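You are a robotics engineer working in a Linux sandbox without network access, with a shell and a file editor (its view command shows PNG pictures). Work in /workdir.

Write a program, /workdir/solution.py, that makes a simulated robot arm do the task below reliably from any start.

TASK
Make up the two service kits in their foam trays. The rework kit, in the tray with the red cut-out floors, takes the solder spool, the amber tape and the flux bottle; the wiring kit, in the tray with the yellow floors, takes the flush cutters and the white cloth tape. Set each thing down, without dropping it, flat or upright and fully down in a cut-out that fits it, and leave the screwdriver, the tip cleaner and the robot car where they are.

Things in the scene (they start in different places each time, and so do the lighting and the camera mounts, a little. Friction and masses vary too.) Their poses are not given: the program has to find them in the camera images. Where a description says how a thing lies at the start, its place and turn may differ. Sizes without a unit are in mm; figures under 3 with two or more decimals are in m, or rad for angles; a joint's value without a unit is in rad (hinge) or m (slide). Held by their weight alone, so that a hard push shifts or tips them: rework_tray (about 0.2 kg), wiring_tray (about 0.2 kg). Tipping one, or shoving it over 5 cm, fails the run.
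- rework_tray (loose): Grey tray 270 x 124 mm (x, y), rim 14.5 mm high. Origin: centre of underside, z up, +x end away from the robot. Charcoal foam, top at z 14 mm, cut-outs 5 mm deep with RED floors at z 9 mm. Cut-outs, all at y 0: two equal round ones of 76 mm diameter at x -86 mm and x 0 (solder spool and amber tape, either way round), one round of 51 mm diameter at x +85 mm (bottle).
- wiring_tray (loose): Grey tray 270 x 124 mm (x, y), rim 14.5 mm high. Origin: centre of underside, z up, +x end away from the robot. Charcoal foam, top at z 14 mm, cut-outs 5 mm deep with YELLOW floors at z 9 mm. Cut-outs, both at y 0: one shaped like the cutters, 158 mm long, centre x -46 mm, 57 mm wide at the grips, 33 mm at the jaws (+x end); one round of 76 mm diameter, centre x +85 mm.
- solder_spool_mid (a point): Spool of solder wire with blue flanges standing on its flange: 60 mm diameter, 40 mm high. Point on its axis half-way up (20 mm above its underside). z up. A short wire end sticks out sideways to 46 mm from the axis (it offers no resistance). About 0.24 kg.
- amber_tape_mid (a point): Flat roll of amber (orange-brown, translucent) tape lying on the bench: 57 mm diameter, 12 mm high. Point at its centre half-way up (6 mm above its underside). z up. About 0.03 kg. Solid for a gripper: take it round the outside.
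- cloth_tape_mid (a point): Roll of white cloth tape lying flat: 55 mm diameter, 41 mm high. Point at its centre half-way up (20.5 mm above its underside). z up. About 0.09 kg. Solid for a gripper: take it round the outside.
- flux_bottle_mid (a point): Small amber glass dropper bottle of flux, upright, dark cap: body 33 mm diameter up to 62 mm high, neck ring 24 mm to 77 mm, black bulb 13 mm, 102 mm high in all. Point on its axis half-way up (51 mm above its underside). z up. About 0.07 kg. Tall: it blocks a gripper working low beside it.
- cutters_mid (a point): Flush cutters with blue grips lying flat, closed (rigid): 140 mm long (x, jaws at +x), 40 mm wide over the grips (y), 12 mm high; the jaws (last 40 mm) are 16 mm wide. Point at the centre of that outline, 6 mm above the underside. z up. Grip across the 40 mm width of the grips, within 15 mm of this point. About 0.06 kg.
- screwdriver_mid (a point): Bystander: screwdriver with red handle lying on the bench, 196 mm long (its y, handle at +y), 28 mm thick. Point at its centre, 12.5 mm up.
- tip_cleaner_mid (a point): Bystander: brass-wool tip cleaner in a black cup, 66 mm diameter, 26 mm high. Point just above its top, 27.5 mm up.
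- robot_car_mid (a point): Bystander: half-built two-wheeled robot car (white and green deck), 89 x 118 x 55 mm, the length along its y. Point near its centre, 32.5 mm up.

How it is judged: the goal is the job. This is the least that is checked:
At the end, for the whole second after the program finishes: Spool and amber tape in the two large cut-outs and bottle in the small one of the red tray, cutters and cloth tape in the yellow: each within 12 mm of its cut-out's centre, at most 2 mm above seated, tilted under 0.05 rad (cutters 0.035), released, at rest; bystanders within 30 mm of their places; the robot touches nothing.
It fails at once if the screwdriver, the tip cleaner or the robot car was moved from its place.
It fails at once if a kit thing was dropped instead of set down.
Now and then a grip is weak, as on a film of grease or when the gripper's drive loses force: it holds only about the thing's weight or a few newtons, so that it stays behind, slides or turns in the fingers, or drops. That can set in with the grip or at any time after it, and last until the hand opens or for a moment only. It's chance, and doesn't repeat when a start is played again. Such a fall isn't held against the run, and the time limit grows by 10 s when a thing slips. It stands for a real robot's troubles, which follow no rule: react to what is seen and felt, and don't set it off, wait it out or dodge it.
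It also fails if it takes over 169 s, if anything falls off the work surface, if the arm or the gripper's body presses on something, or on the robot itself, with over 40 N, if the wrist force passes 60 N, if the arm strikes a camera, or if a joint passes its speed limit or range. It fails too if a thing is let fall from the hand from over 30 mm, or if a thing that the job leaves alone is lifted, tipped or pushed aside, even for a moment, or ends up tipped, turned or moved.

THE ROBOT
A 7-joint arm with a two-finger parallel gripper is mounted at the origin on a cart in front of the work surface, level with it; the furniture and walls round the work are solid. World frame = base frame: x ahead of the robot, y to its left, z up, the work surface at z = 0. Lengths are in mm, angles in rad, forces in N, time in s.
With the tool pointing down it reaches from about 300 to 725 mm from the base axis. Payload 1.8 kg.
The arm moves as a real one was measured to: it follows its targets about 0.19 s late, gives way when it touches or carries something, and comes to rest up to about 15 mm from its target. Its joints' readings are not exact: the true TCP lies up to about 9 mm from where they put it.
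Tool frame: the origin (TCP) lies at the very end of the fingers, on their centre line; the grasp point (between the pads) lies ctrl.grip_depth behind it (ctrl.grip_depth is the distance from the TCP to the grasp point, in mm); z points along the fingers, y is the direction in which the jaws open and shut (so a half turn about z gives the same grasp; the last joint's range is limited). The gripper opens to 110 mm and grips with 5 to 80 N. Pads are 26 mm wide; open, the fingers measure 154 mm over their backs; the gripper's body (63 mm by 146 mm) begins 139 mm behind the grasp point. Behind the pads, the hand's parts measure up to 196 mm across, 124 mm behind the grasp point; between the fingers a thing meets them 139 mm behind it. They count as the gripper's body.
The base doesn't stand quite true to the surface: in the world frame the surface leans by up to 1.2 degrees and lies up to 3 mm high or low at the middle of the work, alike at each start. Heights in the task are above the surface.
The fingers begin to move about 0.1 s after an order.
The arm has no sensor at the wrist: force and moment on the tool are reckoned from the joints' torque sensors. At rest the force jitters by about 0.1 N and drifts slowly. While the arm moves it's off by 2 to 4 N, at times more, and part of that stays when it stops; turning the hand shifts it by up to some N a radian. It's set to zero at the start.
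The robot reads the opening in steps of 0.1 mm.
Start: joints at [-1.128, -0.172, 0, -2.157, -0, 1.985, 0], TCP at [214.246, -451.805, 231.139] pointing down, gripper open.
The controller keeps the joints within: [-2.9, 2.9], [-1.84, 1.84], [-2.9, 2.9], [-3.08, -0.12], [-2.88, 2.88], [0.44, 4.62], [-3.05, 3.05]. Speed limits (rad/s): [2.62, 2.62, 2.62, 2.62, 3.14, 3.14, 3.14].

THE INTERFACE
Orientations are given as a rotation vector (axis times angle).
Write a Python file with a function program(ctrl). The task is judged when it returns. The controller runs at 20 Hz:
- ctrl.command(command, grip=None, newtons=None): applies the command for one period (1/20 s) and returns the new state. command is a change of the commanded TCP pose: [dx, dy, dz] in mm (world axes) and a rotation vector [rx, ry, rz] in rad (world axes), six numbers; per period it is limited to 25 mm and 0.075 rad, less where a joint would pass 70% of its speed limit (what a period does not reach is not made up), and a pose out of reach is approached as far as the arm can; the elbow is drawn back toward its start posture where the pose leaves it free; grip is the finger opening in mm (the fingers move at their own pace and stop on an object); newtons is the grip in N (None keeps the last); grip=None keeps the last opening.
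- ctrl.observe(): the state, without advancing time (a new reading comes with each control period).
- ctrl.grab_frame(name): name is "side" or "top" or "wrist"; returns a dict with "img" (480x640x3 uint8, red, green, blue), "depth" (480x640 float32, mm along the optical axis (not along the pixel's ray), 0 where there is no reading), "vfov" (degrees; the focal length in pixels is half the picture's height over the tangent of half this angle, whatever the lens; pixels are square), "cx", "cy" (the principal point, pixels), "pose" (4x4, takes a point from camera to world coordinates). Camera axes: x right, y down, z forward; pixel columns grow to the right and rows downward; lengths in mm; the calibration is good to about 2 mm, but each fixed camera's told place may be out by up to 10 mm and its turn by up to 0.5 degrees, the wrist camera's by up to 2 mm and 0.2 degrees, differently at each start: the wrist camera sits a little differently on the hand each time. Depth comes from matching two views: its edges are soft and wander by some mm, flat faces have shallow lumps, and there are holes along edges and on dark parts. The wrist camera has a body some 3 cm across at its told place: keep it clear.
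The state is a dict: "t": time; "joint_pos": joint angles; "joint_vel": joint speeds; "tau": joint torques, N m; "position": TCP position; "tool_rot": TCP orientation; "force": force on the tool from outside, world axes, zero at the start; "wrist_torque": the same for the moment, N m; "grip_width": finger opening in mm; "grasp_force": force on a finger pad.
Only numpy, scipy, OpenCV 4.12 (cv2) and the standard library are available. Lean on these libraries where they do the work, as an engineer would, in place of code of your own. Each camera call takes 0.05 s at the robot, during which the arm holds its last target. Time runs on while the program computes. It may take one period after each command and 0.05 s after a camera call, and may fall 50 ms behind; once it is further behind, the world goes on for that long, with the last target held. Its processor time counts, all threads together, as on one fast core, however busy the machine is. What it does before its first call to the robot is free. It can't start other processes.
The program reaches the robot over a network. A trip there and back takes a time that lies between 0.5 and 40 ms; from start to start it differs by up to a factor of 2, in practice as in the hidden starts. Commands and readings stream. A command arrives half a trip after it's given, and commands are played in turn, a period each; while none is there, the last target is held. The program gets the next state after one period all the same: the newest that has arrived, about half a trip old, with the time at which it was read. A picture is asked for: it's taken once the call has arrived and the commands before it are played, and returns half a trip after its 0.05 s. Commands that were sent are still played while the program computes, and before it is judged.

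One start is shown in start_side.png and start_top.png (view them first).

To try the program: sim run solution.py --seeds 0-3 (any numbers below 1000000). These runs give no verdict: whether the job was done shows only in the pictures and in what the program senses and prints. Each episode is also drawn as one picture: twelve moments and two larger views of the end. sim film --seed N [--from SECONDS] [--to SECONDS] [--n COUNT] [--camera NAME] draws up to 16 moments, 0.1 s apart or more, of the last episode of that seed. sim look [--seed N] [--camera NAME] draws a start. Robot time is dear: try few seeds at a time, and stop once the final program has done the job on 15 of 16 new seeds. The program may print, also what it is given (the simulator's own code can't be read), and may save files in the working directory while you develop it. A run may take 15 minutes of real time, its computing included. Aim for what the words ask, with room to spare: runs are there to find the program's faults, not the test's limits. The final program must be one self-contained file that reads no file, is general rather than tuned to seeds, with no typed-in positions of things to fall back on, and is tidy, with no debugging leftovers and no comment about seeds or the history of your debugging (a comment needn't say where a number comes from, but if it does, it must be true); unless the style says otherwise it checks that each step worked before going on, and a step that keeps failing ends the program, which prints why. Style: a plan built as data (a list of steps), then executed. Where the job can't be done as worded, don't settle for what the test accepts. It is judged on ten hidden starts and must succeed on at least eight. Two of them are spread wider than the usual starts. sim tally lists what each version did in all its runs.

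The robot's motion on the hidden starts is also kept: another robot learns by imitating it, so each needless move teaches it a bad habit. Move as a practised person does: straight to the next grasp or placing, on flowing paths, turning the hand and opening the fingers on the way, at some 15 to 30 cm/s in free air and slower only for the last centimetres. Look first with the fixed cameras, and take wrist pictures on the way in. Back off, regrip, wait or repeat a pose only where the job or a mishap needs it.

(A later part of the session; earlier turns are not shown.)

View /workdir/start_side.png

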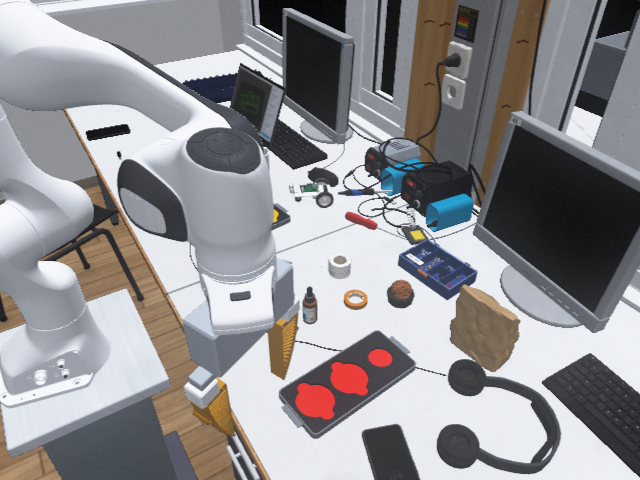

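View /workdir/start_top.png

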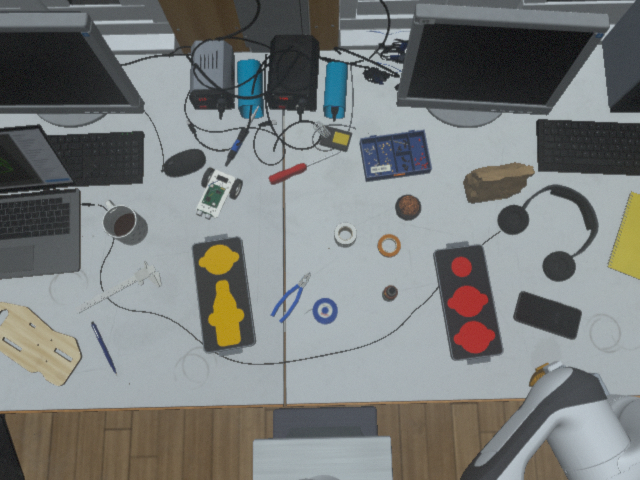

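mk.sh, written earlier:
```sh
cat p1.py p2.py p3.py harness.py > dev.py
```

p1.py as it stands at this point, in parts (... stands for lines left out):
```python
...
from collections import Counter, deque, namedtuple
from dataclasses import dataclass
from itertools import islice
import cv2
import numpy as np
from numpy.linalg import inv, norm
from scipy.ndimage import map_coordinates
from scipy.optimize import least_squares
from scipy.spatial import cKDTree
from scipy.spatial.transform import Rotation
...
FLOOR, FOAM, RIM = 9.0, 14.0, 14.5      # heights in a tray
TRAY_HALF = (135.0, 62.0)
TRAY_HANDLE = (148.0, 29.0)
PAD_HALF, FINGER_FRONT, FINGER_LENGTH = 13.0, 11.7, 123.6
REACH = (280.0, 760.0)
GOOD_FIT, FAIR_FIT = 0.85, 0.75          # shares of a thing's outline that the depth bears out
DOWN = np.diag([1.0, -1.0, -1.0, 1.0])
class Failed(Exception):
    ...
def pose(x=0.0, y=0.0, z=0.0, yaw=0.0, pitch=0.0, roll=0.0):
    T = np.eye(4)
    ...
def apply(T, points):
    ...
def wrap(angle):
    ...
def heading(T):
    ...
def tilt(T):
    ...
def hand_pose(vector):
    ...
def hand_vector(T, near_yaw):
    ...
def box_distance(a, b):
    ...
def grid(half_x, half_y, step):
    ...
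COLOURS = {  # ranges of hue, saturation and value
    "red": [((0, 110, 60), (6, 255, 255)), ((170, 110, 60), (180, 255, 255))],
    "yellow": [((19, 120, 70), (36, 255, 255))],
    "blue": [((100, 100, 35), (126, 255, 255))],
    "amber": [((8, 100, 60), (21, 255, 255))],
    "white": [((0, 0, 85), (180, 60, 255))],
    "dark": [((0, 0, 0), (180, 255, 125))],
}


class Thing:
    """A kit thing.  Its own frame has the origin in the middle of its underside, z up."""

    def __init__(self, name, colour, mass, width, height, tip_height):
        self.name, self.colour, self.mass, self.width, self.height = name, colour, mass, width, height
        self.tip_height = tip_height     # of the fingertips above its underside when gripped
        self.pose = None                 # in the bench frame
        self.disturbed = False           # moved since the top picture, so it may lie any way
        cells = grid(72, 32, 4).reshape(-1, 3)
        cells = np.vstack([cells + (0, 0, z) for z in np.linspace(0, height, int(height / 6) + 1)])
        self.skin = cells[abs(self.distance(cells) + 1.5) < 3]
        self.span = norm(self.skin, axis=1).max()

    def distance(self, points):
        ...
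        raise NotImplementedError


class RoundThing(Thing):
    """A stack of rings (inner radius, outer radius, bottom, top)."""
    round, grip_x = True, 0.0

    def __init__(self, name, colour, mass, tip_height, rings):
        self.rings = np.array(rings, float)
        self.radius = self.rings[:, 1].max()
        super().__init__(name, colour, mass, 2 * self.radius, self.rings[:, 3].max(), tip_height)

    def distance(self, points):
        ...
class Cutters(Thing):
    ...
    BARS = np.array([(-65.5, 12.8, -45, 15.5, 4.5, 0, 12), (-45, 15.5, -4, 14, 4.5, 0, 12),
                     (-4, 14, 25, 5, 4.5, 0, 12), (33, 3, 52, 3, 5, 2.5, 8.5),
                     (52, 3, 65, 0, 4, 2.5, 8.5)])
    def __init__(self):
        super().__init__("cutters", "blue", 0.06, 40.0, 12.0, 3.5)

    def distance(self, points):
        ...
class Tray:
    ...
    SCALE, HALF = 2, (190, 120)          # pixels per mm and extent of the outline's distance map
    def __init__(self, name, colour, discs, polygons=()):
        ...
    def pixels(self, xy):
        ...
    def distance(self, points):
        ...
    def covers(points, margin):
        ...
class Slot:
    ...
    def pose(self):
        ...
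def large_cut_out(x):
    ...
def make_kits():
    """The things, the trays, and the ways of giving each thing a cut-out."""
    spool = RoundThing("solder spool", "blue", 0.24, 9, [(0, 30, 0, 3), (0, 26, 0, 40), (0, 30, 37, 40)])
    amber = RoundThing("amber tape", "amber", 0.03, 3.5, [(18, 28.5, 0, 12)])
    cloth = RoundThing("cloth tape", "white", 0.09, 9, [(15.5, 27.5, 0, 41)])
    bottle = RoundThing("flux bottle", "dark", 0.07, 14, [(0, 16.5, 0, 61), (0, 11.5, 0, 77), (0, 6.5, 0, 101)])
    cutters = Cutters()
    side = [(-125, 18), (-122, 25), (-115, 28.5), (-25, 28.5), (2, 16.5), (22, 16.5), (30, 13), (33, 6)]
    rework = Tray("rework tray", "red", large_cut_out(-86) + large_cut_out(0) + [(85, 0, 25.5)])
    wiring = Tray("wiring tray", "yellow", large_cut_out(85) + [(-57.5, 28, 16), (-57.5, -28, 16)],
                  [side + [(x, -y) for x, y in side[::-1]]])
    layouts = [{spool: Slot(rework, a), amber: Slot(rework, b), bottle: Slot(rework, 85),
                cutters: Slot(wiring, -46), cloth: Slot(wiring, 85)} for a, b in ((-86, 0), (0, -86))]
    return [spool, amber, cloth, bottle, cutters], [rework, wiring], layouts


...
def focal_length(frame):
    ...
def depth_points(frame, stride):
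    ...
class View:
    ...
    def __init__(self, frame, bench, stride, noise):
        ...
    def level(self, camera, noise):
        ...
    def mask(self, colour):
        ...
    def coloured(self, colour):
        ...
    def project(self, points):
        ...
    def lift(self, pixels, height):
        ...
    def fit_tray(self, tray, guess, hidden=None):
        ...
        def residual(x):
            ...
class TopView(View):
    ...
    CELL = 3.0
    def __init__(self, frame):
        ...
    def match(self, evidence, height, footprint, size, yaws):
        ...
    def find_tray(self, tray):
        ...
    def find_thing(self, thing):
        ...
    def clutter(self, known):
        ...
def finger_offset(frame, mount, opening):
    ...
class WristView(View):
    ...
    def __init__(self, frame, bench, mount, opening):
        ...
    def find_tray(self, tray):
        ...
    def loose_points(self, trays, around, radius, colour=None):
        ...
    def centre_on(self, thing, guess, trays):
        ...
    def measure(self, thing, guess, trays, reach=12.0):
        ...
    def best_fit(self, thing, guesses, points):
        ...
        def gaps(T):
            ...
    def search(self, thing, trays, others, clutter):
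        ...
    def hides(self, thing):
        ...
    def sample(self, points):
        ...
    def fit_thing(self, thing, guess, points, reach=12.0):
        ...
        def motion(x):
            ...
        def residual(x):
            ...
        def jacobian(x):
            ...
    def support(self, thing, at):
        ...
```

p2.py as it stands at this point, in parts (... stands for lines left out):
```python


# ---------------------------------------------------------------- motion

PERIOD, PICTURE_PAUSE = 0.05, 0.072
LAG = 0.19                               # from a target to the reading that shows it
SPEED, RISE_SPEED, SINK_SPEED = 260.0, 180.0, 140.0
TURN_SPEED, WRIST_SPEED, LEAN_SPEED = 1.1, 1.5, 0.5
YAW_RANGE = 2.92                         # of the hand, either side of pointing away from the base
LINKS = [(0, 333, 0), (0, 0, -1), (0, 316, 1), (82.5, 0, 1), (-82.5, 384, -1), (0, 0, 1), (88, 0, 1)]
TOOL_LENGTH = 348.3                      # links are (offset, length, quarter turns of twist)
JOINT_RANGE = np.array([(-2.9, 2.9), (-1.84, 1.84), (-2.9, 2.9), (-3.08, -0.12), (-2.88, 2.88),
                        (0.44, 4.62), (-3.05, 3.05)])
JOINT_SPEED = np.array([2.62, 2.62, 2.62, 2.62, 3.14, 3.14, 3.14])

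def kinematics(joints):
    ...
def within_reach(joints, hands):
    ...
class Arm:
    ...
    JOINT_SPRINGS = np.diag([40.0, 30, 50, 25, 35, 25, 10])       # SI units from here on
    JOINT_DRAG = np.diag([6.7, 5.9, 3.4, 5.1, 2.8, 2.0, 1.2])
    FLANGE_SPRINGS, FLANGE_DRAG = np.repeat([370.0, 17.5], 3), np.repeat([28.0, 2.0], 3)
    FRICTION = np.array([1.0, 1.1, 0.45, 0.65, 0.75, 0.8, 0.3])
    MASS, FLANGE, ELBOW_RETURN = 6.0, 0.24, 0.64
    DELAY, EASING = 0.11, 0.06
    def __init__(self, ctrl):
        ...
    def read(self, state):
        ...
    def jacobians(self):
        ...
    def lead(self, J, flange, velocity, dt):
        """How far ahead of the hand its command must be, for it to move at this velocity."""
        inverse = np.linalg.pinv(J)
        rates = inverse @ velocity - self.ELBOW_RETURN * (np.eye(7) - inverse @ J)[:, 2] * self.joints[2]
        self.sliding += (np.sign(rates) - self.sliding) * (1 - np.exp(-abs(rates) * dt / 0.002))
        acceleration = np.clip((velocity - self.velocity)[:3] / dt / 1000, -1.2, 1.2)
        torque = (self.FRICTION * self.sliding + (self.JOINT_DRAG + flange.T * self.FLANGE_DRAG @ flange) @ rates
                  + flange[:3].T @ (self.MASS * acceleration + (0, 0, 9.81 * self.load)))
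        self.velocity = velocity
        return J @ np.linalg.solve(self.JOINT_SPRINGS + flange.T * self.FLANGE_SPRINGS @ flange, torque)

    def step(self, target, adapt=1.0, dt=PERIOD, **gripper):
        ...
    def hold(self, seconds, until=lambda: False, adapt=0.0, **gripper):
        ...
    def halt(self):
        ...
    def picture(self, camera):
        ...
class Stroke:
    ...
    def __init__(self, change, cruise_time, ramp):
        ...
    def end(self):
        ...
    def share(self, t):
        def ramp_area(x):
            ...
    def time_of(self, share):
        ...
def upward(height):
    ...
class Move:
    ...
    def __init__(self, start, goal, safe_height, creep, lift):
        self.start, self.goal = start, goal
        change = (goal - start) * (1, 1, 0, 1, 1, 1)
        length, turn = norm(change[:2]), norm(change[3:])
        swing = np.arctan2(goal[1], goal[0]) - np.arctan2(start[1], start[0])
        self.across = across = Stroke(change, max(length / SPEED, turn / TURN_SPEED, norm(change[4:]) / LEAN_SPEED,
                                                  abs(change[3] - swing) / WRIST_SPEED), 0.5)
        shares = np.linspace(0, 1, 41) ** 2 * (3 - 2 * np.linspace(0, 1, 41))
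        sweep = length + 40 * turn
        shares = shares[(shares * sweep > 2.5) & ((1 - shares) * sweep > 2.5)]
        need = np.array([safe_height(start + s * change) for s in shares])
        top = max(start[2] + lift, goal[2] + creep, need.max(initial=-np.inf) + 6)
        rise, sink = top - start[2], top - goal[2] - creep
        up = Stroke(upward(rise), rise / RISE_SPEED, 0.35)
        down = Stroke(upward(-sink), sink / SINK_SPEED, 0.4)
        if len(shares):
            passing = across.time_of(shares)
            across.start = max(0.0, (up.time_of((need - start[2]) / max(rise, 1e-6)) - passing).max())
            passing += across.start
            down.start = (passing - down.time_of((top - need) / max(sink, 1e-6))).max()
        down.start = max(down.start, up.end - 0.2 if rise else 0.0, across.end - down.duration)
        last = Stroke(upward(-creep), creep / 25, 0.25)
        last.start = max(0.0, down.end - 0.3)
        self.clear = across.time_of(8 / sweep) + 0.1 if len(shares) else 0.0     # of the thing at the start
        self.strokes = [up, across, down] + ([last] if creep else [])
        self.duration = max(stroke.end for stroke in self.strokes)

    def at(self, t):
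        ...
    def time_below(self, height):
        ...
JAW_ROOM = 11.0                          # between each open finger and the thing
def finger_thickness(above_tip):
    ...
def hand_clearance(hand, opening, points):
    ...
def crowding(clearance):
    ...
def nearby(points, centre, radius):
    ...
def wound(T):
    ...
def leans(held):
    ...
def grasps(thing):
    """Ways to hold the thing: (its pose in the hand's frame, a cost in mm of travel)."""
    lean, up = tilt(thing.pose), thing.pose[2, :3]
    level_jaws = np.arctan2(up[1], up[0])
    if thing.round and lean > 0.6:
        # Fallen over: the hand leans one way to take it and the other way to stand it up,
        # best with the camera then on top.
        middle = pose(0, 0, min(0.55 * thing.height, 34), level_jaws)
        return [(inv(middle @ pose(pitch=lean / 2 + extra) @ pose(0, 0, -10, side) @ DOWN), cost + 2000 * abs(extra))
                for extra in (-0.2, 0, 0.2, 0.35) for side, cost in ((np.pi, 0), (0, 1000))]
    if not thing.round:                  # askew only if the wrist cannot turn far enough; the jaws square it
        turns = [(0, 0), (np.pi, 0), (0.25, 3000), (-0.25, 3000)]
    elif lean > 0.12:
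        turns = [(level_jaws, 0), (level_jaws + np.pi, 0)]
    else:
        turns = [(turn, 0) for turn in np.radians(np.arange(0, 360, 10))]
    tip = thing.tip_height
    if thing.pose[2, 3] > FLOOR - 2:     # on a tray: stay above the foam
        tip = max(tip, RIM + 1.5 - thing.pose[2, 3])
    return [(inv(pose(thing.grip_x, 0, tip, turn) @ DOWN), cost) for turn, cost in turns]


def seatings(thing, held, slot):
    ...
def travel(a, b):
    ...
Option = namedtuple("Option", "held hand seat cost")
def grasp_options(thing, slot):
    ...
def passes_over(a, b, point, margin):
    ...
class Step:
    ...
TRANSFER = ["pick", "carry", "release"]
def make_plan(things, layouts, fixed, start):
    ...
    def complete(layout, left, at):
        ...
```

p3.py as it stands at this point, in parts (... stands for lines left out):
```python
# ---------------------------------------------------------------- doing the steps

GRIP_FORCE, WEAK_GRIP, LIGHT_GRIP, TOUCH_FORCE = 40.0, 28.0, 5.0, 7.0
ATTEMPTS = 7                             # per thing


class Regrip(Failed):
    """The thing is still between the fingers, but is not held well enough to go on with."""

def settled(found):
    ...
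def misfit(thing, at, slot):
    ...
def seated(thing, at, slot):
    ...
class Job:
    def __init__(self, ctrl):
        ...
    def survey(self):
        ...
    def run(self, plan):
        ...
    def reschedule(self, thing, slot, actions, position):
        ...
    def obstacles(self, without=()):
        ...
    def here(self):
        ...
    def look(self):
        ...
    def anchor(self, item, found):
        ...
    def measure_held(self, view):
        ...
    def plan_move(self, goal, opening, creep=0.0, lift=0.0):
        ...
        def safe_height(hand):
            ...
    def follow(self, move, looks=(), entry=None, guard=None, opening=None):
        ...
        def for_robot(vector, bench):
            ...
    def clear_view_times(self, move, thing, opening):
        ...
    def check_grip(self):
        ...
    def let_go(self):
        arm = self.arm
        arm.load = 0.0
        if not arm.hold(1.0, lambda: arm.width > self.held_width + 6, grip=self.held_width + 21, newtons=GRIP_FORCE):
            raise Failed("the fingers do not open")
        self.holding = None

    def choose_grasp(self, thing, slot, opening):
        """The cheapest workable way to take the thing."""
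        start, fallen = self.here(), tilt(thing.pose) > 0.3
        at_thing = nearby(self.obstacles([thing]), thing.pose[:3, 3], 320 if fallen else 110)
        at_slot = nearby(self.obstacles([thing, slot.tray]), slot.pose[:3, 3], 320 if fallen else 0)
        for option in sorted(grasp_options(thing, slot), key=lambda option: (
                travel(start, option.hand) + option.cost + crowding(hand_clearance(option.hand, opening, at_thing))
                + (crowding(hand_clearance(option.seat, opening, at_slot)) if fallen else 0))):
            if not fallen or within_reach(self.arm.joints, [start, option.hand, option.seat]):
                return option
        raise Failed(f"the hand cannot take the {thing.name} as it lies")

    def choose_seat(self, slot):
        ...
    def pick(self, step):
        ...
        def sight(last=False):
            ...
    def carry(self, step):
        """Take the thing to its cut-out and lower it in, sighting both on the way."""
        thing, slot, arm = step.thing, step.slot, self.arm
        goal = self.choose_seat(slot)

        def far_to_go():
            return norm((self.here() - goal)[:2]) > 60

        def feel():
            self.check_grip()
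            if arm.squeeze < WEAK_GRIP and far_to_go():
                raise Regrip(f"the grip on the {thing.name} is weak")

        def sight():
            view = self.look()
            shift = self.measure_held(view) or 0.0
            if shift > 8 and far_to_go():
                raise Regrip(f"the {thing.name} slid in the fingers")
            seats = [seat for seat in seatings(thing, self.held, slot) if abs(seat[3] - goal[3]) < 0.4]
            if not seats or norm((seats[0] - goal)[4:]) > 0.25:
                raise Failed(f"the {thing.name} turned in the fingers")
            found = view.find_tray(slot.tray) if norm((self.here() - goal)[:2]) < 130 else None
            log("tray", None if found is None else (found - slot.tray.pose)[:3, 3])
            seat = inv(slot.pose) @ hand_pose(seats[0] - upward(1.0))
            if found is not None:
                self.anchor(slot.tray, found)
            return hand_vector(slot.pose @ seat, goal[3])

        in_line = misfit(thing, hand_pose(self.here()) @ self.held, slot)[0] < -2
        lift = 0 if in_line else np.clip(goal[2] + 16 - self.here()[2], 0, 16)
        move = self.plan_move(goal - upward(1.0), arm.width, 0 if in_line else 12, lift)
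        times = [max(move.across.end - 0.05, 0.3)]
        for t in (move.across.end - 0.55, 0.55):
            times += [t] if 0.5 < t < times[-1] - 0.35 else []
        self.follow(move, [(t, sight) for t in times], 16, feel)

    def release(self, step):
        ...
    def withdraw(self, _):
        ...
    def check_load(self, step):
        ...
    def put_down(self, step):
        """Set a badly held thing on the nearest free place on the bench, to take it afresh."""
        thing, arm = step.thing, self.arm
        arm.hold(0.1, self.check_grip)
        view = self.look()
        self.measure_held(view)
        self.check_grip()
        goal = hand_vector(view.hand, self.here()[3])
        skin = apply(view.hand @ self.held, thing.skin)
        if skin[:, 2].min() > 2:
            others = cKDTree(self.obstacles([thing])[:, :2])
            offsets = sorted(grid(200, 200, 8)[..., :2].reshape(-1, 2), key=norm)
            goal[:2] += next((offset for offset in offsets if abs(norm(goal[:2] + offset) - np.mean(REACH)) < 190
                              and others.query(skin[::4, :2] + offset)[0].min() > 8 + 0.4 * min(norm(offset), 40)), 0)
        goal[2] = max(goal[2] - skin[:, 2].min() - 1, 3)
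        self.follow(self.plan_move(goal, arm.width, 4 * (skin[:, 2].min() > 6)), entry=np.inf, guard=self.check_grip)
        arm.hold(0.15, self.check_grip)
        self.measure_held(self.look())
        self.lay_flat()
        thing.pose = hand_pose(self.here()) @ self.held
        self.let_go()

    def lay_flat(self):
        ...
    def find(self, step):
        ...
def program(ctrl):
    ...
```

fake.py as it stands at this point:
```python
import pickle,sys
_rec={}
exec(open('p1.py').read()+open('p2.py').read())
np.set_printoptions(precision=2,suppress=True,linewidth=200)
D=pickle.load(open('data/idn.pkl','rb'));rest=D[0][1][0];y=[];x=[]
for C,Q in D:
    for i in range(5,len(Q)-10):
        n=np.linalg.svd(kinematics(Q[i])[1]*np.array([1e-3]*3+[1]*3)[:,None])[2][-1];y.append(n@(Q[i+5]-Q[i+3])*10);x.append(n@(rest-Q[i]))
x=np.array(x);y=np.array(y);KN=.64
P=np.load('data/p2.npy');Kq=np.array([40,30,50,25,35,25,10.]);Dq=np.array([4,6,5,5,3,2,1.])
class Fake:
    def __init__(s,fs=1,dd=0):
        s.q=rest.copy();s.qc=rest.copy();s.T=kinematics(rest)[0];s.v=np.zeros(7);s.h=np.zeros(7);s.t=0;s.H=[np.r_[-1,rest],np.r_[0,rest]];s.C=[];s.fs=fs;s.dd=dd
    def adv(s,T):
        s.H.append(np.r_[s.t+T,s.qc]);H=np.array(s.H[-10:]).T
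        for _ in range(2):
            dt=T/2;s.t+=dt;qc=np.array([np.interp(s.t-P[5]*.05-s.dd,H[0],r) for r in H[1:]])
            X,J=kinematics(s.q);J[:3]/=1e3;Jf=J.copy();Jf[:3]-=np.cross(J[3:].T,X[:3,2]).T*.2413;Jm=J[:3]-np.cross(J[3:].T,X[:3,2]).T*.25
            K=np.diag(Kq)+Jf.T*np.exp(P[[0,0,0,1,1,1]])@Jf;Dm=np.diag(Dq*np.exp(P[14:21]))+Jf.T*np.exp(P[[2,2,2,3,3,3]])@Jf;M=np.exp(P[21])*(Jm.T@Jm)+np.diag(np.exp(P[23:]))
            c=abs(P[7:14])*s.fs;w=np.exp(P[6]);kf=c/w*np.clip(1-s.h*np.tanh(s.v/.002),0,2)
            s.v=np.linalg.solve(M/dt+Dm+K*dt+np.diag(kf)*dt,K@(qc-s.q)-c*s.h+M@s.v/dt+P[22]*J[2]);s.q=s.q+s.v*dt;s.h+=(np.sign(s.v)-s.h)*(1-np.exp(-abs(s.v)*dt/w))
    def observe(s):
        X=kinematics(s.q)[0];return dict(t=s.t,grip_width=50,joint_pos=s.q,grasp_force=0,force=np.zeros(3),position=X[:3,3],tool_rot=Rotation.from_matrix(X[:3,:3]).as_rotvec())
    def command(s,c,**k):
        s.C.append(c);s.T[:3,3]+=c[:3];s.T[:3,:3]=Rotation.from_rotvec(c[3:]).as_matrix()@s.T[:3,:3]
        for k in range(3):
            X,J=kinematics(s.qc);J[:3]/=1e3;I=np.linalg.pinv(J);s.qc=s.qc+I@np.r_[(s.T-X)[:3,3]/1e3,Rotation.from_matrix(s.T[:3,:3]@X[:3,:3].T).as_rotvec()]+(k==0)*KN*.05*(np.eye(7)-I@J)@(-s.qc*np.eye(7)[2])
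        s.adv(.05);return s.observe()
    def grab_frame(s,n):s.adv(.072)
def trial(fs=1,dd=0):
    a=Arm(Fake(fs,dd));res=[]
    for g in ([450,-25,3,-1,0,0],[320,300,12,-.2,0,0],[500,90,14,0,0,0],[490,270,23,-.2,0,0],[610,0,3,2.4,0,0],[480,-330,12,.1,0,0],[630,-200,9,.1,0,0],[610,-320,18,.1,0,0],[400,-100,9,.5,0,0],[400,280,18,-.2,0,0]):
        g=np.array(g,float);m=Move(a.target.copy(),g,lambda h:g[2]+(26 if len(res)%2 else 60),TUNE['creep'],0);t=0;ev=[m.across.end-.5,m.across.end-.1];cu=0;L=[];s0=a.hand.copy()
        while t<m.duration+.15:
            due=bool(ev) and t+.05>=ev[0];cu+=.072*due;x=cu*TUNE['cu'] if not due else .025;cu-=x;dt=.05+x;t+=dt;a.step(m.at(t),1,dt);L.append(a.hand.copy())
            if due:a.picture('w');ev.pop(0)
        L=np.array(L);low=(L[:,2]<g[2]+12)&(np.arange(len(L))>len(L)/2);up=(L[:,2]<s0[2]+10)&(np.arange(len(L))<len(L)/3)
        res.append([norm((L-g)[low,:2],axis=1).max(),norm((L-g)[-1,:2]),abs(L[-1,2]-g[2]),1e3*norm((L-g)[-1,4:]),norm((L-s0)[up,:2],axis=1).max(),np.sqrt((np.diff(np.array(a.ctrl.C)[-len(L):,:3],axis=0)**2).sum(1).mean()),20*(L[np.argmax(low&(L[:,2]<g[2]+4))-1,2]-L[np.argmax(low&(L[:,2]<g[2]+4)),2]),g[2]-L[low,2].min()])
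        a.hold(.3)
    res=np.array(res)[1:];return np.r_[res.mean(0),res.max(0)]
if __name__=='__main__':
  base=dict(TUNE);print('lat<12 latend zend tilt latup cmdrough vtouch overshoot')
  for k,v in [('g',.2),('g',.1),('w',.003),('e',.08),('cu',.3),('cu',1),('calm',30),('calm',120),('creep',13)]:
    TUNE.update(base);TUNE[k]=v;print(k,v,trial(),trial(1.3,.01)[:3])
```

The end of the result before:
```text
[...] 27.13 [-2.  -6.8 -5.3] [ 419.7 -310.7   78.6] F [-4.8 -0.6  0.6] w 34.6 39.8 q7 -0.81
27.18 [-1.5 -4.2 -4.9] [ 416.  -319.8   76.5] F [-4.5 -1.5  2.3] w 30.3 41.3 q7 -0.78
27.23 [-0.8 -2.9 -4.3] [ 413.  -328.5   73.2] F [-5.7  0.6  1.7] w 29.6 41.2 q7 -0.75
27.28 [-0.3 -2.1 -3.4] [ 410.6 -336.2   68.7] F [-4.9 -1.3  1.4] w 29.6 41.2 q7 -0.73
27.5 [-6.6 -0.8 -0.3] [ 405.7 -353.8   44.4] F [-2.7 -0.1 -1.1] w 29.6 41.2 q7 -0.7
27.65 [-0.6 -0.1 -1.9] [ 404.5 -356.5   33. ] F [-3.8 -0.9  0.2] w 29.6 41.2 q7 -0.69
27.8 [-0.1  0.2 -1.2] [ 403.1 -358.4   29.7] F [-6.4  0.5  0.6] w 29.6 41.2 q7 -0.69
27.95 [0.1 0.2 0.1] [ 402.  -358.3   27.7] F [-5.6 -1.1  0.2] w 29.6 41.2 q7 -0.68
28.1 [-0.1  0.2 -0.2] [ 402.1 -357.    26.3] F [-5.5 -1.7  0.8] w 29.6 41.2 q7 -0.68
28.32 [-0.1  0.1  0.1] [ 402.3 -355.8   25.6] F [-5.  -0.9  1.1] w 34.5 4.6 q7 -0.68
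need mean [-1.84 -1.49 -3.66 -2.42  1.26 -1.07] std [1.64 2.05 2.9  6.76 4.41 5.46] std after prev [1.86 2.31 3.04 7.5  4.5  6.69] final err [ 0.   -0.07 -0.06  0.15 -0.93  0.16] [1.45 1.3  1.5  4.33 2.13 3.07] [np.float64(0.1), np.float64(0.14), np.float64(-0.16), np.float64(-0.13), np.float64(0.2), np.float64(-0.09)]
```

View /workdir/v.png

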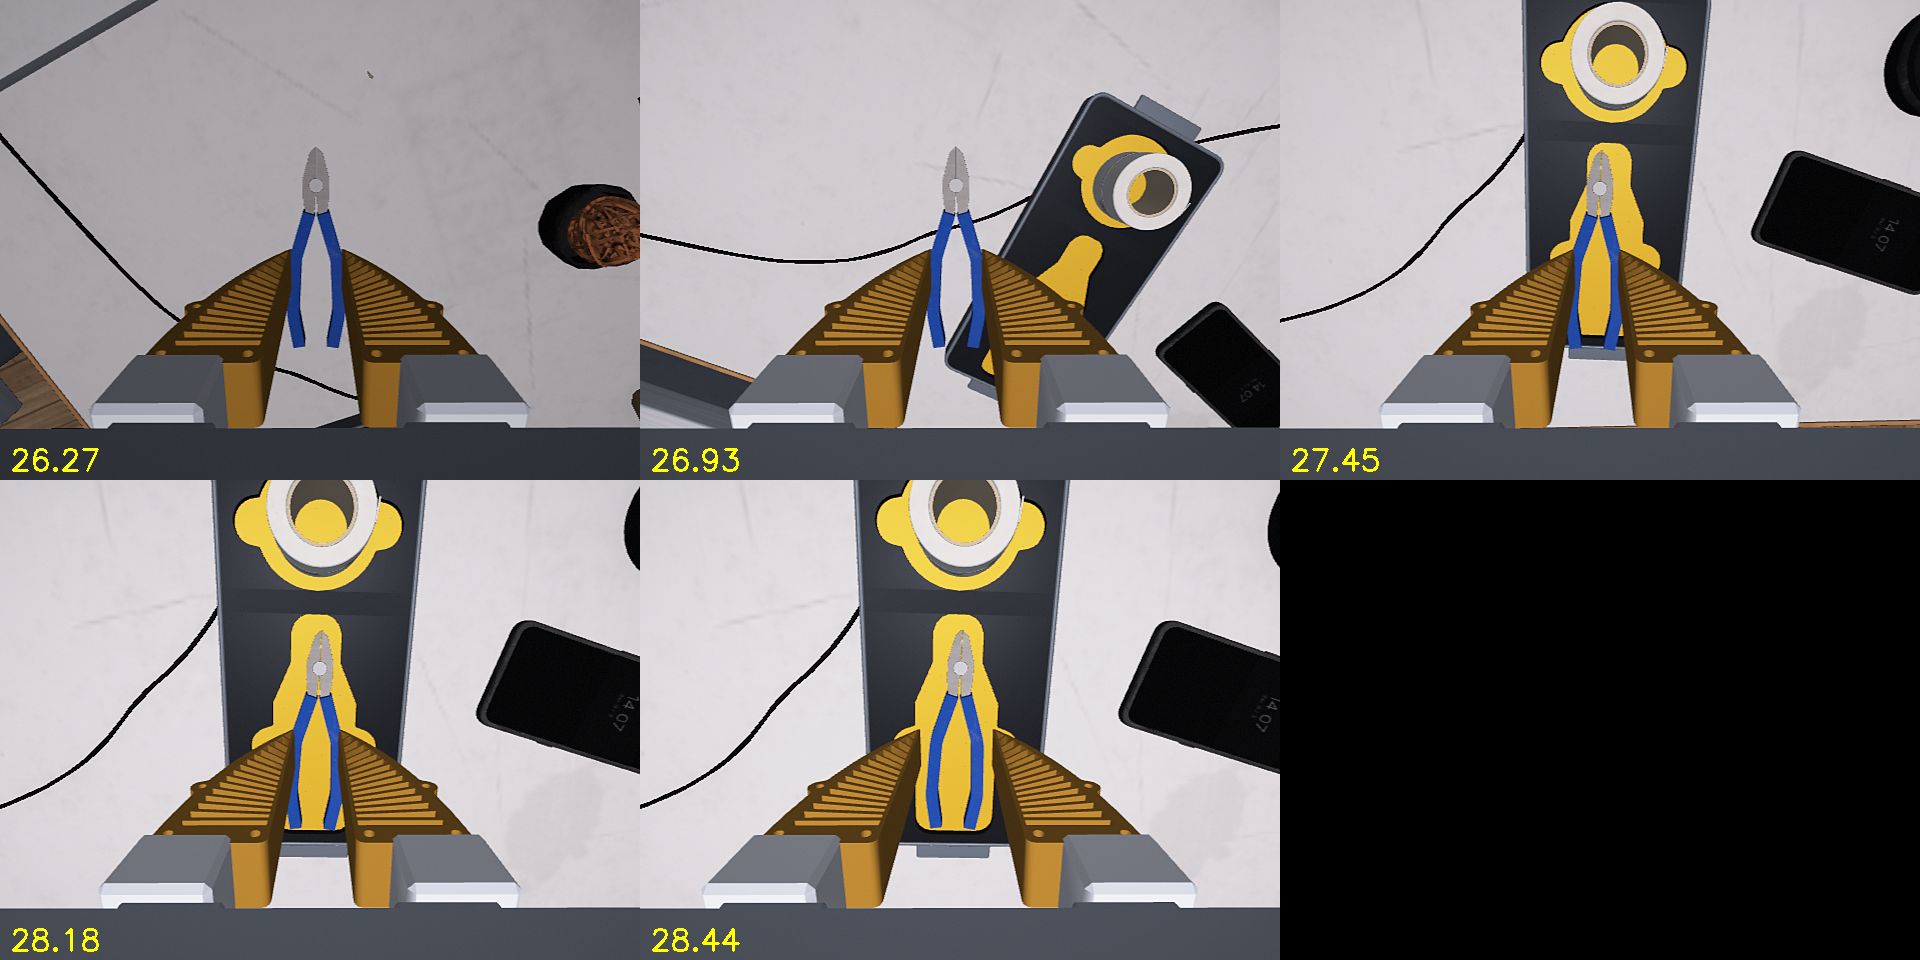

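```bash
cd /workdir; python3 - <<'E'
def rep(a,b):
    global s
    assert a in s,a
    s=s.replace(a,b)
s=open('p1.py').read()
rep("def __init__(self, name, colour, mass, width, height, tip_height):","def __init__(self, name, colour, mass, width, height, tip_height, grip):")
rep("        self.pose = None                 # in the bench frame","        self.grip = grip                 # N\n        self.pose = None                 # in the bench frame")
rep("mass, tip_height, rings):","mass, tip_height, grip, rings):");rep("self.rings[:, 3].max(), tip_height)","self.rings[:, 3].max(), tip_height, grip)")
rep("40.0, 12.0, 3.5)","40.0, 12.0, 3, 20)");rep("0.24, 9,","0.24, 9, 40,");rep("0.03, 3.5,","0.03, 3.5, 25,");rep("0.09, 9,","0.09, 9, 40,");rep("0.07, 14,","0.07, 14, 35,")
open('p1.py','w').write(s)
s=open('p2.py').read()
rep("shares = shares[(shares * sweep > 2.5) & ((1 - shares) * sweep > 2.5)]","shares = shares[(np.minimum(shares, 1 - shares) * sweep > 2.5) & (sweep > NUDGE)]")
rep("YAW_RANGE = 2.92","NUDGE = 9.0                              # a move this short is made without lifting\nYAW_RANGE = 2.92")
rep("rates = inverse @ velocity - self.ELBOW","rates = inverse @ velocity - self.ELBOW")
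rep("        self.sliding += (np.sign(rates) - self.sliding) * (1 - np.exp(-abs(rates) * dt / 0.002))","        rubbing = rates - KE[0] * inverse @ (self.error * (1, 1, 0, 1, 1, 1))\n        self.sliding += (np.sign(rubbing) - self.sliding) * (1 - np.exp(-abs(rubbing) * dt / 0.002))")
rep("PERIOD, PICTURE_PAUSE","KE=[0]\nPERIOD, PICTURE_PAUSE")
open('p2.py','w').write(s)
s=open('p3.py').read()
rep("GRIP_FORCE, WEAK_GRIP, LIGHT_GRIP, TOUCH_FORCE = 40.0, 28.0, 5.0, 7.0","LIGHT_GRIP, TOUCH_FORCE = 5.0, 7.0       # N\nWEAK = 0.7                               # share of the ordered grip below which it counts as weak\nPRESS = 2.5                              # how far below seated a thing is aimed, so that it lands")
rep(", newtons=GRIP_FORCE):\n            raise Failed(\"the fingers do",",\n                        newtons=self.holding.grip):\n            raise Failed(\"the fingers do")
rep("WEAK_GRIP","WEAK * thing.grip");rep("GRIP_FORCE","thing.grip");rep("upward(1.0)","upward(PRESS)")
rep('''        for option in sorted(grasp_options(thing, slot), key=lambda option: (
                travel(start, option.hand) + option.cost + crowding''','''        if thing.round and tilt(thing.pose) < 0.12:          # let the hand's present yaw be one of the choices
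            thing.pose = thing.pose @ pose(yaw=start[3] - heading(thing.pose))
        for option in sorted(grasp_options(thing, slot), key=lambda option: (
                travel(start, option.hand) - 200 * (travel(start, option.hand) < NUDGE) + option.cost
                + crowding''')
rep('''        goal[2] = max(goal[2] - skin[:, 2].min() - 1, 3)
        self.follow(self.plan_move(goal, arm.width, 4 * (skin[:, 2].min() > 6)), entry=np.inf, guard=self.check_grip)
        arm.hold(0.15, self.check_grip)
        self.measure_held(self.look())
        self.lay_flat()''','''            goal[2] = max(goal[2] - skin[:, 2].min() - PRESS, 3)
            self.follow(self.plan_move(goal, arm.width, 4 * (skin[:, 2].min() > 6)), entry=np.inf, guard=self.check_grip)
            arm.hold(0.15, self.check_grip)
            self.measure_held(self.look())
        self.lay_flat()''')
open('p3.py','w').write(s)
s=open('fake.py').read()
s=s.replace("TUNE['cu']",".5").replace("TUNE['creep']","12")
s=s[:s.index("if __name__")]+'''if __name__=='__main__':
  for k in (0,1,2,4):
    KE[0]=k;print(k,trial()[[0,1,5,8,9]],trial(1.4,.01)[[0,1,5,8,9]],trial(.65,-.01)[[0,1,5,8,9]])
'''
open('fake.py','w').write(s)
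E
python3 fake.py
```

```text
0 [1.82 0.79 3.64 2.74 1.53] [2.84 1.07 3.63 3.93 2.01] [2.75 0.83 3.64 5.11 1.44]
1 [1.58 0.65 3.64 2.71 1.51] [2.84 1.1  3.65 5.46 2.72] [2.15 0.76 3.66 3.23 1.38]
2 [1.34 0.53 3.65 1.97 1.42] [2.52 0.85 3.67 3.93 1.2 ] [1.81 0.77 3.67 2.62 1.71]
4 [1.11 0.5  3.68 1.42 1.25] [2.47 0.75 3.75 4.59 1.1 ] [1.77 0.68 3.7  2.43 2.28]
```

```bash
cd /workdir; python3 - <<'E'
s=open('p2.py').read()
s=s.replace("KE=[0]\n","").replace("rubbing = rates - KE[0] * inverse @ (self.error * (1, 1, 0, 1, 1, 1))","rubbing = rates - 2 * inverse @ (self.error * (1, 1, 0, 1, 1, 1))      # also breaks a stuck joint free")
open('p2.py','w').write(s)
open('drop.py','w').write('''
import random as _r
_drop = dict(done=set(), at=None, left=0)
_log = log
def log(*a):
    _log(*a)
    if a[0] == 'STEP':
        _drop['at'] = None
        if a[1] == 'carry' and a[2] not in _drop['done'] and a[2] in DROPS:
            _drop['done'].add(a[2]); _drop['at'] = _rec['t'] + _r.uniform(*DROPS[a[2]])
_cmd = _Spy.command
def _command(s, cmd, **k):
    if _drop['at'] and _rec['t'] > _drop['at']:
        _drop.update(at=None, left=9, w=_rec['states'][-1][2]['grip_width']); _log('FORCED DROP')
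    if _drop['left']:
        _drop['left'] -= 1
        if _drop['left'] > 4: k = dict(grip=_drop['w'] + 8)
        elif _drop['left'] == 4: k = dict(grip=0)
    st = _cmd(s, cmd, **k)
    if _drop['left']: st = dict(st, grip_width=min(st['grip_width'], _drop['w'] + 2))
    return st
_Spy.command = _command
''')
E
sh mk.sh; (cat dev.py; echo "DROPS={n:(.6,1.3) for n in ('flux bottle','cloth tape','solder spool','cutters','amber tape')}"; cat drop.py) > devdrop.py; sim run devdrop.py --seeds 12-14 > o.txt; grep -vE '  ?[0-9.]+ (held|tray|at grasp|gripped|wait)|printed' o.txt
```

```text
seed 12: ran (50.51 s, 1.12 s of it while the program computed)
  peaks (forces smoothed over 0.04 s; joint_speed as a share of its limit): {'wrist_N': 10.13, 'joint_speed': 0.55}
    5.0 s: the grip on the cutters is weak; trying again.
    5.5 s: the cutters slipped out of the fingers; trying again.
    9.2 s: the grip on the cutters is weak; trying again.
    18.0 s: the grip on the cloth tape is weak; trying again.
    25.5 s: the grip on the amber tape is weak; trying again.
    25.9 s: the amber tape slipped out of the fingers; trying again.
    42.7 s: the grip on the solder spool is weak; trying again.
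    43.1 s: the solder spool slipped out of the fingers; trying again.
    Both kits are made up.
      0.00 STEP pick cutters
      2.62 sight cutters [ 2.99 -8.04 -0.78] 0.015 1.0
      3.14 sight cutters [ 4.93 -0.31 -0.68] 0.004 0.983
      3.96 STEP carry cutters
      4.88 FORCED DROP
      5.03 STEP put_down cutters
      5.49 STEP find cutters
      5.99 search 797 426.0 [504.88  -0.83  57.28] 0.0 0.0
      6.96 search 567 322.0 [517.21  -2.61  -0.83] 0.002 0.966
      6.96 STEP pick cutters
      7.60 sight cutters [-0.89  0.25 -0.86] 0.016 0.973
      8.07 sight cutters [ 0.36  1.86 -0.63] 0.008 1.0
      9.04 STEP carry cutters
      9.24 STEP put_down cutters
      9.61 STEP find cutters
      9.81 search 1380 842.0 [518.85  -1.92  -0.59] 0.002 1.0
      9.81 STEP pick cutters
     10.31 sight cutters [ 0.47  0.09 -0.8 ] 0.007 1.0
     10.83 STEP carry cutters
     14.68 STEP release cutters
     14.78 DOWN cutters [ 1.83  0.3  -0.41] 0.006 [-7.14 -0.25] 3.123 [ 2.09  0.33  1.51 -0.   -0.   -0.  ]
     15.06 released [ 1.1   0.2  -0.46] 0.008 1.0 [-7.88 -0.23]
     15.06 STEP pick cloth tape
     16.27 sight cloth tape [-6.03  2.04 -0.66] 0.016 1.0
     16.79 sight cloth tape [-3.08 -3.95 -0.75] 0.007 0.962
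     17.77 STEP carry cloth tape
     17.97 STEP put_down cloth tape
     18.28 STEP find cloth tape
     18.53 search 1652 1087.0 [532.27  76.84  -0.66] 0.007 1.0
     18.53 STEP pick cloth tape
     18.87 sight cloth tape [ 0.28  0.4  -0.67] 0.006 0.996
     19.48 STEP carry cloth tape
     21.69 STEP release cloth tape
     21.79 DOWN cloth tape [-0.8   1.44 -0.67] 0.007 [-7.36 -0.47] 2.055 [-0.06  1.83  1.78  0.   -0.    0.  ]
     22.06 released [-0.38  1.86 -0.7 ] 0.003 1.0 [-7.1 -0.6]
     22.06 STEP pick amber tape
     23.43 sight amber tape [-7.63 -5.14 -0.06] 0.002 0.983
     23.90 sight amber tape [-2.49  1.22 -0.02] 0.005 1.0
     24.62 STEP carry amber tape
     25.34 FORCED DROP
     25.49 STEP put_down amber tape
     25.91 STEP find amber tape
     26.41 search 761 514.0 [514.16  96.6   11.55] 0.003 0.797
     27.57 search 403 282.0 [513.79  94.61  -0.24] 0.009 1.0
     27.57 STEP pick amber tape
     28.09 sight amber tape [ 0.94 -0.55 -0.31] 0.006 1.0
     29.62 STEP carry amber tape
     32.38 STEP release amber tape
     32.48 DOWN amber tape [-1.19 -0.63 -0.08] 0.004 [-7.66  0.05] 0.437 [-0.65 -0.48  1.85 -0.   -0.    0.  ]
     32.74 released [-0.55 -3.4  -0.05] 0.004 0.967 [-5.56  0.06]
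     32.74 STEP pick flux bottle
     33.91 sight flux bottle [ 8.27 -3.26 -0.5 ] 0.027 0.995
     34.38 sight flux bottle [ 3.85  0.64 -1.3 ] 0.01 1.0
     35.75 STEP carry flux bottle
     36.88 FORCED DROP
     38.25 STEP release flux bottle
     38.35 DOWN flux bottle [ 3.79 -1.24 -0.84] 0.02 [-3.79 -0.49] 3.221 [ 2.46 -2.44  2.58 -0.01 -0.01 -0.  ]
     38.62 released [ 2.23 -4.62 -1.16] 0.013 1.0 [-2.58 -0.93]
     38.62 STEP pick solder spool
     40.64 sight solder spool [12.48  1.37  0.19] 0.007 0.981
     40.86 sight solder spool [0.93 0.97 0.16] 0.006 1.0
     41.83 STEP carry solder spool
     42.55 FORCED DROP
     42.70 STEP put_down solder spool
     43.13 STEP find solder spool
     43.63 search 827 474.0 [555.51 -86.31   1.41] 0.085 0.961
     43.63 STEP pick solder spool
     44.23 sight solder spool [-3.33 -2.25 -1.01] 0.026 0.949
     44.51 sight solder spool [1.34 2.19 0.2 ] 0.005 0.994
     45.52 STEP carry solder spool
     47.63 STEP release solder spool
     47.73 DOWN solder spool [0.88 0.76 0.12] 0.006 [-5.66  0.29] 3.268 [ 1.07 -0.15  2.3  -0.   -0.    0.  ]
     48.00 released [1.67 3.01 0.07] 0.003 0.987 [-3.44  0.15]
     48.00 STEP withdraw None
    data/run_2096.pkl
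seed 13: ran (62.65 s, 1.57 s of it while the program computed)
  peaks (forces smoothed over 0.04 s; joint_speed as a share of its limit): {'wrist_N': 9.29, 'joint_speed': 0.7}
    5.2 s: the grip on the cloth tape is weak; trying again.
    5.7 s: the cloth tape slipped out of the fingers; trying again.
    15.4 s: the grip on the flux bottle is weak; trying again.
    15.9 s: the flux bottle slipped out of the fingers; trying again.
    19.6 s: the flux bottle is not where it was expected; trying again.
    37.5 s: the grip on the cutters is weak; trying again.
    50.6 s: the grip on the amber tape is weak; trying again.
    51.0 s: the amber tape slipped out of the fingers; trying again.
    Both kits are made up.
      0.00 STEP pick cloth tape
      3.10 sight cloth tape [ -6.4  -12.33  -0.5 ] 0.003 1.0
      4.02 STEP carry cloth tape
      5.03 FORCED DROP
      5.18 STEP put_down cloth tape
      5.67 STEP find cloth tape
      6.17 search 1240 1195.0 [602.38 126.29  -0.65] 0.007 1.0
      6.17 STEP pick cloth tape
      7.27 sight cloth tape [-0.7  -1.15 -0.68] 0.01 1.0
      7.78 sight cloth tape [-0.63  0.84 -0.72] 0.013 1.0
      8.60 STEP carry cloth tape
     11.25 STEP release cloth tape
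     11.35 DOWN cloth tape [ 1.46  3.6  -0.43] 0.01 [-5.12 -0.14] 1.943 [ 2.35  2.64  2.01 -0.    0.    0.01]
     11.62 released [ 1.61  2.8  -0.69] 0.01 1.0 [-5.77 -0.4 ]
     11.62 STEP pick flux bottle
     13.18 sight flux bottle [ 0.11  1.94 -1.1 ] 0.016 0.995
     14.55 STEP carry flux bottle
     15.27 FORCED DROP
     15.42 STEP put_down flux bottle
     15.87 STEP find flux bottle
     16.32 search 888 469.0 [587.9  -14.69  16.51] 1.578 0.995
     16.32 STEP pick flux bottle
     19.05 sight flux bottle [0. 0. 0.] 1.578 0.0
     19.57 sight flux bottle [0. 0. 0.] 1.578 0.0
     19.57 STEP find flux bottle
     19.83 search 635 600.0 [483.97  28.76   6.82] 1.394 0.627
     19.83 search 73 73.0 [ 728.84 -192.98  -47.13] 0.327 0.26
     19.83 search 106 71.0 [690.23 392.86  41.1 ] 1.628 0.269
     19.83 search 50 48.0 [802.71  22.89  21.26] 1.684 0.242
     22.32 search 686 377.0 [581.51  21.26  16.42] 1.582 1.0
     22.32 STEP pick flux bottle
     25.23 sight flux bottle [ 0.85  6.51 -0.11] 1.579 1.0
     25.70 sight flux bottle [-0.39  4.08 -0.35] 1.571 1.0
     26.87 STEP carry flux bottle
     32.07 STEP release flux bottle
     32.17 DOWN flux bottle [-0.64 -2.    1.67] 0.024 [-5.66  2.1 ] -0.112 [ 0.27 -1.43  3.5   0.03  0.01  0.03]
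     32.43 released [ 1.32 -1.78 -1.3 ] 0.054 0.991 [-5.58 -0.36]
     32.43 STEP pick cutters
     35.35 sight cutters [ 5.79 -2.64 -0.59] 0.004 0.962
     35.81 sight cutters [ 0.9   0.06 -0.59] 0.002 1.0
     36.52 STEP carry cutters
     37.39 FORCED DROP
     37.54 STEP put_down cutters
     38.76 STEP find cutters
     38.96 search 953 609.0 [586.63 -93.62   5.16] 0.121 0.602
     38.96 search 57 24.0 [ 441.85 -225.33   19.92] 0.933 0.408
     40.10 search 571 347.0 [589.27 -94.64  -0.89] 0.007 0.992
     40.10 STEP pick cutters
     42.88 sight cutters [-3.    3.22 -0.65] 0.002 1.0
     43.39 sight cutters [-0.05  2.46 -0.7 ] 0.004 0.992
     44.01 STEP carry cutters
     46.55 STEP release cutters
     46.65 DOWN cutters [ 1.81 -0.28 -0.27] 0.004 [-7.17 -0.14] 1.994 [ 0.27  0.52  2.12  0.   -0.    0.  ]
     46.92 released [ 2.05 -0.51 -0.44] 0.006 0.992 [-6.89 -0.31]
     46.92 STEP pick amber tape
     48.38 sight amber tape [-15.5   -5.47  -0.02] 0.003 0.967
     49.30 STEP carry amber tape
     50.42 FORCED DROP
     50.57 STEP put_down amber tape
     50.98 STEP find amber tape
     51.48 search 730 437.0 [ 511.21 -142.37   -0.34] 0.007 1.0
     51.48 STEP pick amber tape
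     51.95 sight amber tape [ 0.57 -0.11 -0.13] 0.001 1.0
     53.02 STEP carry amber tape
     55.32 STEP release amber tape
     55.42 DOWN amber tape [-1.06  1.25  0.06] 0.007 [-7.36  0.25] -0.221 [-0.24  0.53  2.05 -0.   -0.    0.  ]
     55.68 released [-0.93  1.11 -0.03] 0.007 1.0 [-7.56  0.17]
     55.68 STEP pick solder spool
     56.80 sight solder spool [ 8.04 -2.31  0.38] 0.021 0.993
     57.02 sight solder spool [1.64 0.07 0.2 ] 0.004 1.0
     58.12 STEP carry solder spool
     59.24 FORCED DROP
     59.81 STEP release solder spool
     59.91 DOWN solder spool [ 3.81 -1.51  0.41] 0.013 [-2.94  0.82] 0.83 [ 4.22 -2.65  0.51  0.   -0.01 -0.  ]
     60.17 released [0.81 1.93 0.24] 0.003 1.0 [-4.81  0.34]
     60.17 STEP withdraw None
    data/run_2098.pkl
seed 14: ran (53.53 s, 1.27 s of it while the program computed)
  peaks (forces smoothed over 0.04 s; joint_speed as a share of its limit): {'wrist_N': 5.71, 'joint_speed': 0.45}
    5.1 s: the grip on the cutters is weak; trying again.
    5.6 s: the cutters slipped out of the fingers; trying again.
    15.8 s: the cloth tape slipped out of the fingers; trying again.
    29.8 s: the grip on the flux bottle is weak; trying again.
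    30.3 s: the flux bottle slid in the fingers; trying again.
    41.0 s: the amber tape slipped out of the fingers; trying again.
    46.0 s: the grip on the solder spool is weak; trying again.
    46.4 s: the solder spool slipped out of the fingers; trying again.
    Both kits are made up.
      0.00 STEP pick cutters
      2.66 sight cutters [  0.03 -17.57  -0.59] 0.029 0.987
      3.17 sight cutters [ 2.79 -0.71 -0.68] 0.001 0.992
      3.99 STEP carry cutters
      4.96 FORCED DROP
      5.11 STEP put_down cutters
      5.56 STEP find cutters
      6.06 search 596 328.0 [595.93 -71.19  -0.86] 0.017 0.983
      6.06 STEP pick cutters
      6.51 sight cutters [ 0.39  0.63 -0.84] 0.005 0.992
      7.03 sight cutters [-0.76  2.48 -0.73] 0.007 0.983
      8.05 STEP carry cutters
     11.40 STEP release cutters
     11.50 DOWN cutters [ 1.16  1.58 -0.15] 0.013 [-6.19  0.1 ] 2.435 [0.24 0.79 1.79 0.   0.   0.  ]
     11.77 released [ 0.84  1.04 -0.46] 0.01 0.983 [-7.02 -0.17]
     11.77 STEP pick cloth tape
     13.03 sight cloth tape [ 3.18 -4.88 -0.74] 0.016 1.0
     13.50 sight cloth tape [-1.02 -4.48 -0.58] 0.009 1.0
     14.47 STEP carry cloth tape
     15.17 FORCED DROP
     15.78 STEP find cloth tape
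     16.28 search 1445 1339.0 [646.9  203.88  26.99] 1.569 0.987
     16.28 STEP pick cloth tape
     17.86 sight cloth tape [-7.52 -4.85  1.5 ] 1.564 0.699
     18.32 sight cloth tape [-7.57 -4.45  0.54] 1.567 0.983
     19.39 STEP carry cloth tape
     24.09 STEP release cloth tape
     24.19 DOWN cloth tape [ 2.97 -2.67  1.84] 0.009 [-5.    2.09] -2.552 [ 2.2  -0.43  4.08  0.   -0.    0.  ]
     24.46 released [ 1.19 -0.5  -0.88] 0.011 1.0 [-7.71 -0.57]
     24.46 STEP pick flux bottle
     26.68 sight flux bottle [ 2.7  -8.31 -1.09] 0.007 0.995
     27.20 sight flux bottle [-2.98 -2.14 -0.75] 0.016 0.986
     28.47 STEP carry flux bottle
     29.68 FORCED DROP
     29.83 STEP put_down flux bottle
     30.27 STEP put_down flux bottle
     31.39 STEP find flux bottle
     31.74 search 696 675.0 [ 536.18 -201.98   -1.01] 0.018 1.0
     31.74 STEP pick flux bottle
     32.18 sight flux bottle [-0.35 -0.13 -0.98] 0.013 1.0
     32.65 sight flux bottle [ 0.18  0.02 -1.19] 0.017 1.0
     34.12 STEP carry flux bottle
     36.15 STEP release flux bottle
     36.25 DOWN flux bottle [ 0.81 -0.47 -0.62] 0.01 [-6.79 -0.44] 1.505 [ 0.52  0.17  0.13 -0.   -0.    0.  ]
     36.52 released [ 0.67  0.18 -0.78] 0.015 1.0 [-7.03 -0.53]
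     36.52 STEP pick amber tape
     37.93 sight amber tape [-6.41 -1.77 -0.21] 0.006 1.0
     38.45 sight amber tape [ 4.88  2.81 -0.06] 0.0 1.0
     39.32 STEP carry amber tape
     40.38 FORCED DROP
     41.00 STEP find amber tape
     41.50 search 496 407.0 [ 380.34 -337.86    8.8 ] 0.004 1.0
     41.50 STEP pick solder spool
     43.14 sight solder spool [-3.47 -0.06  0.08] 0.005 0.994
     43.66 sight solder spool [5.05 1.21 0.29] 0.005 1.0
     44.58 STEP carry solder spool
     45.85 FORCED DROP
     46.00 STEP put_down solder spool
     46.42 STEP find solder spool
     46.92 search 1457 898.0 [ 405.56 -183.72    0.2 ] 0.009 1.0
     46.92 STEP pick solder spool
     47.54 sight solder spool [ 0.03 -1.29  0.12] 0.015 1.0
     48.51 STEP carry solder spool
     50.59 STEP release solder spool
     50.69 DOWN solder spool [-0.29 -0.6   0.5 ] 0.012 [-6.17  0.85] 1.166 [-0.58 -0.1   2.76 -0.   -0.   -0.  ]
     50.96 released [-0.23 -2.28  0.14] 0.004 0.987 [-4.91  0.26]
     50.96 STEP withdraw None
    data/run_2097.pkl
seed 12 drawn, picture: /workdir/pics/film_30_12.png
seed 13 drawn, picture: /workdir/pics/film_30_13.png
seed 14 drawn, picture: /workdir/pics/film_30_14.png
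3 run
```

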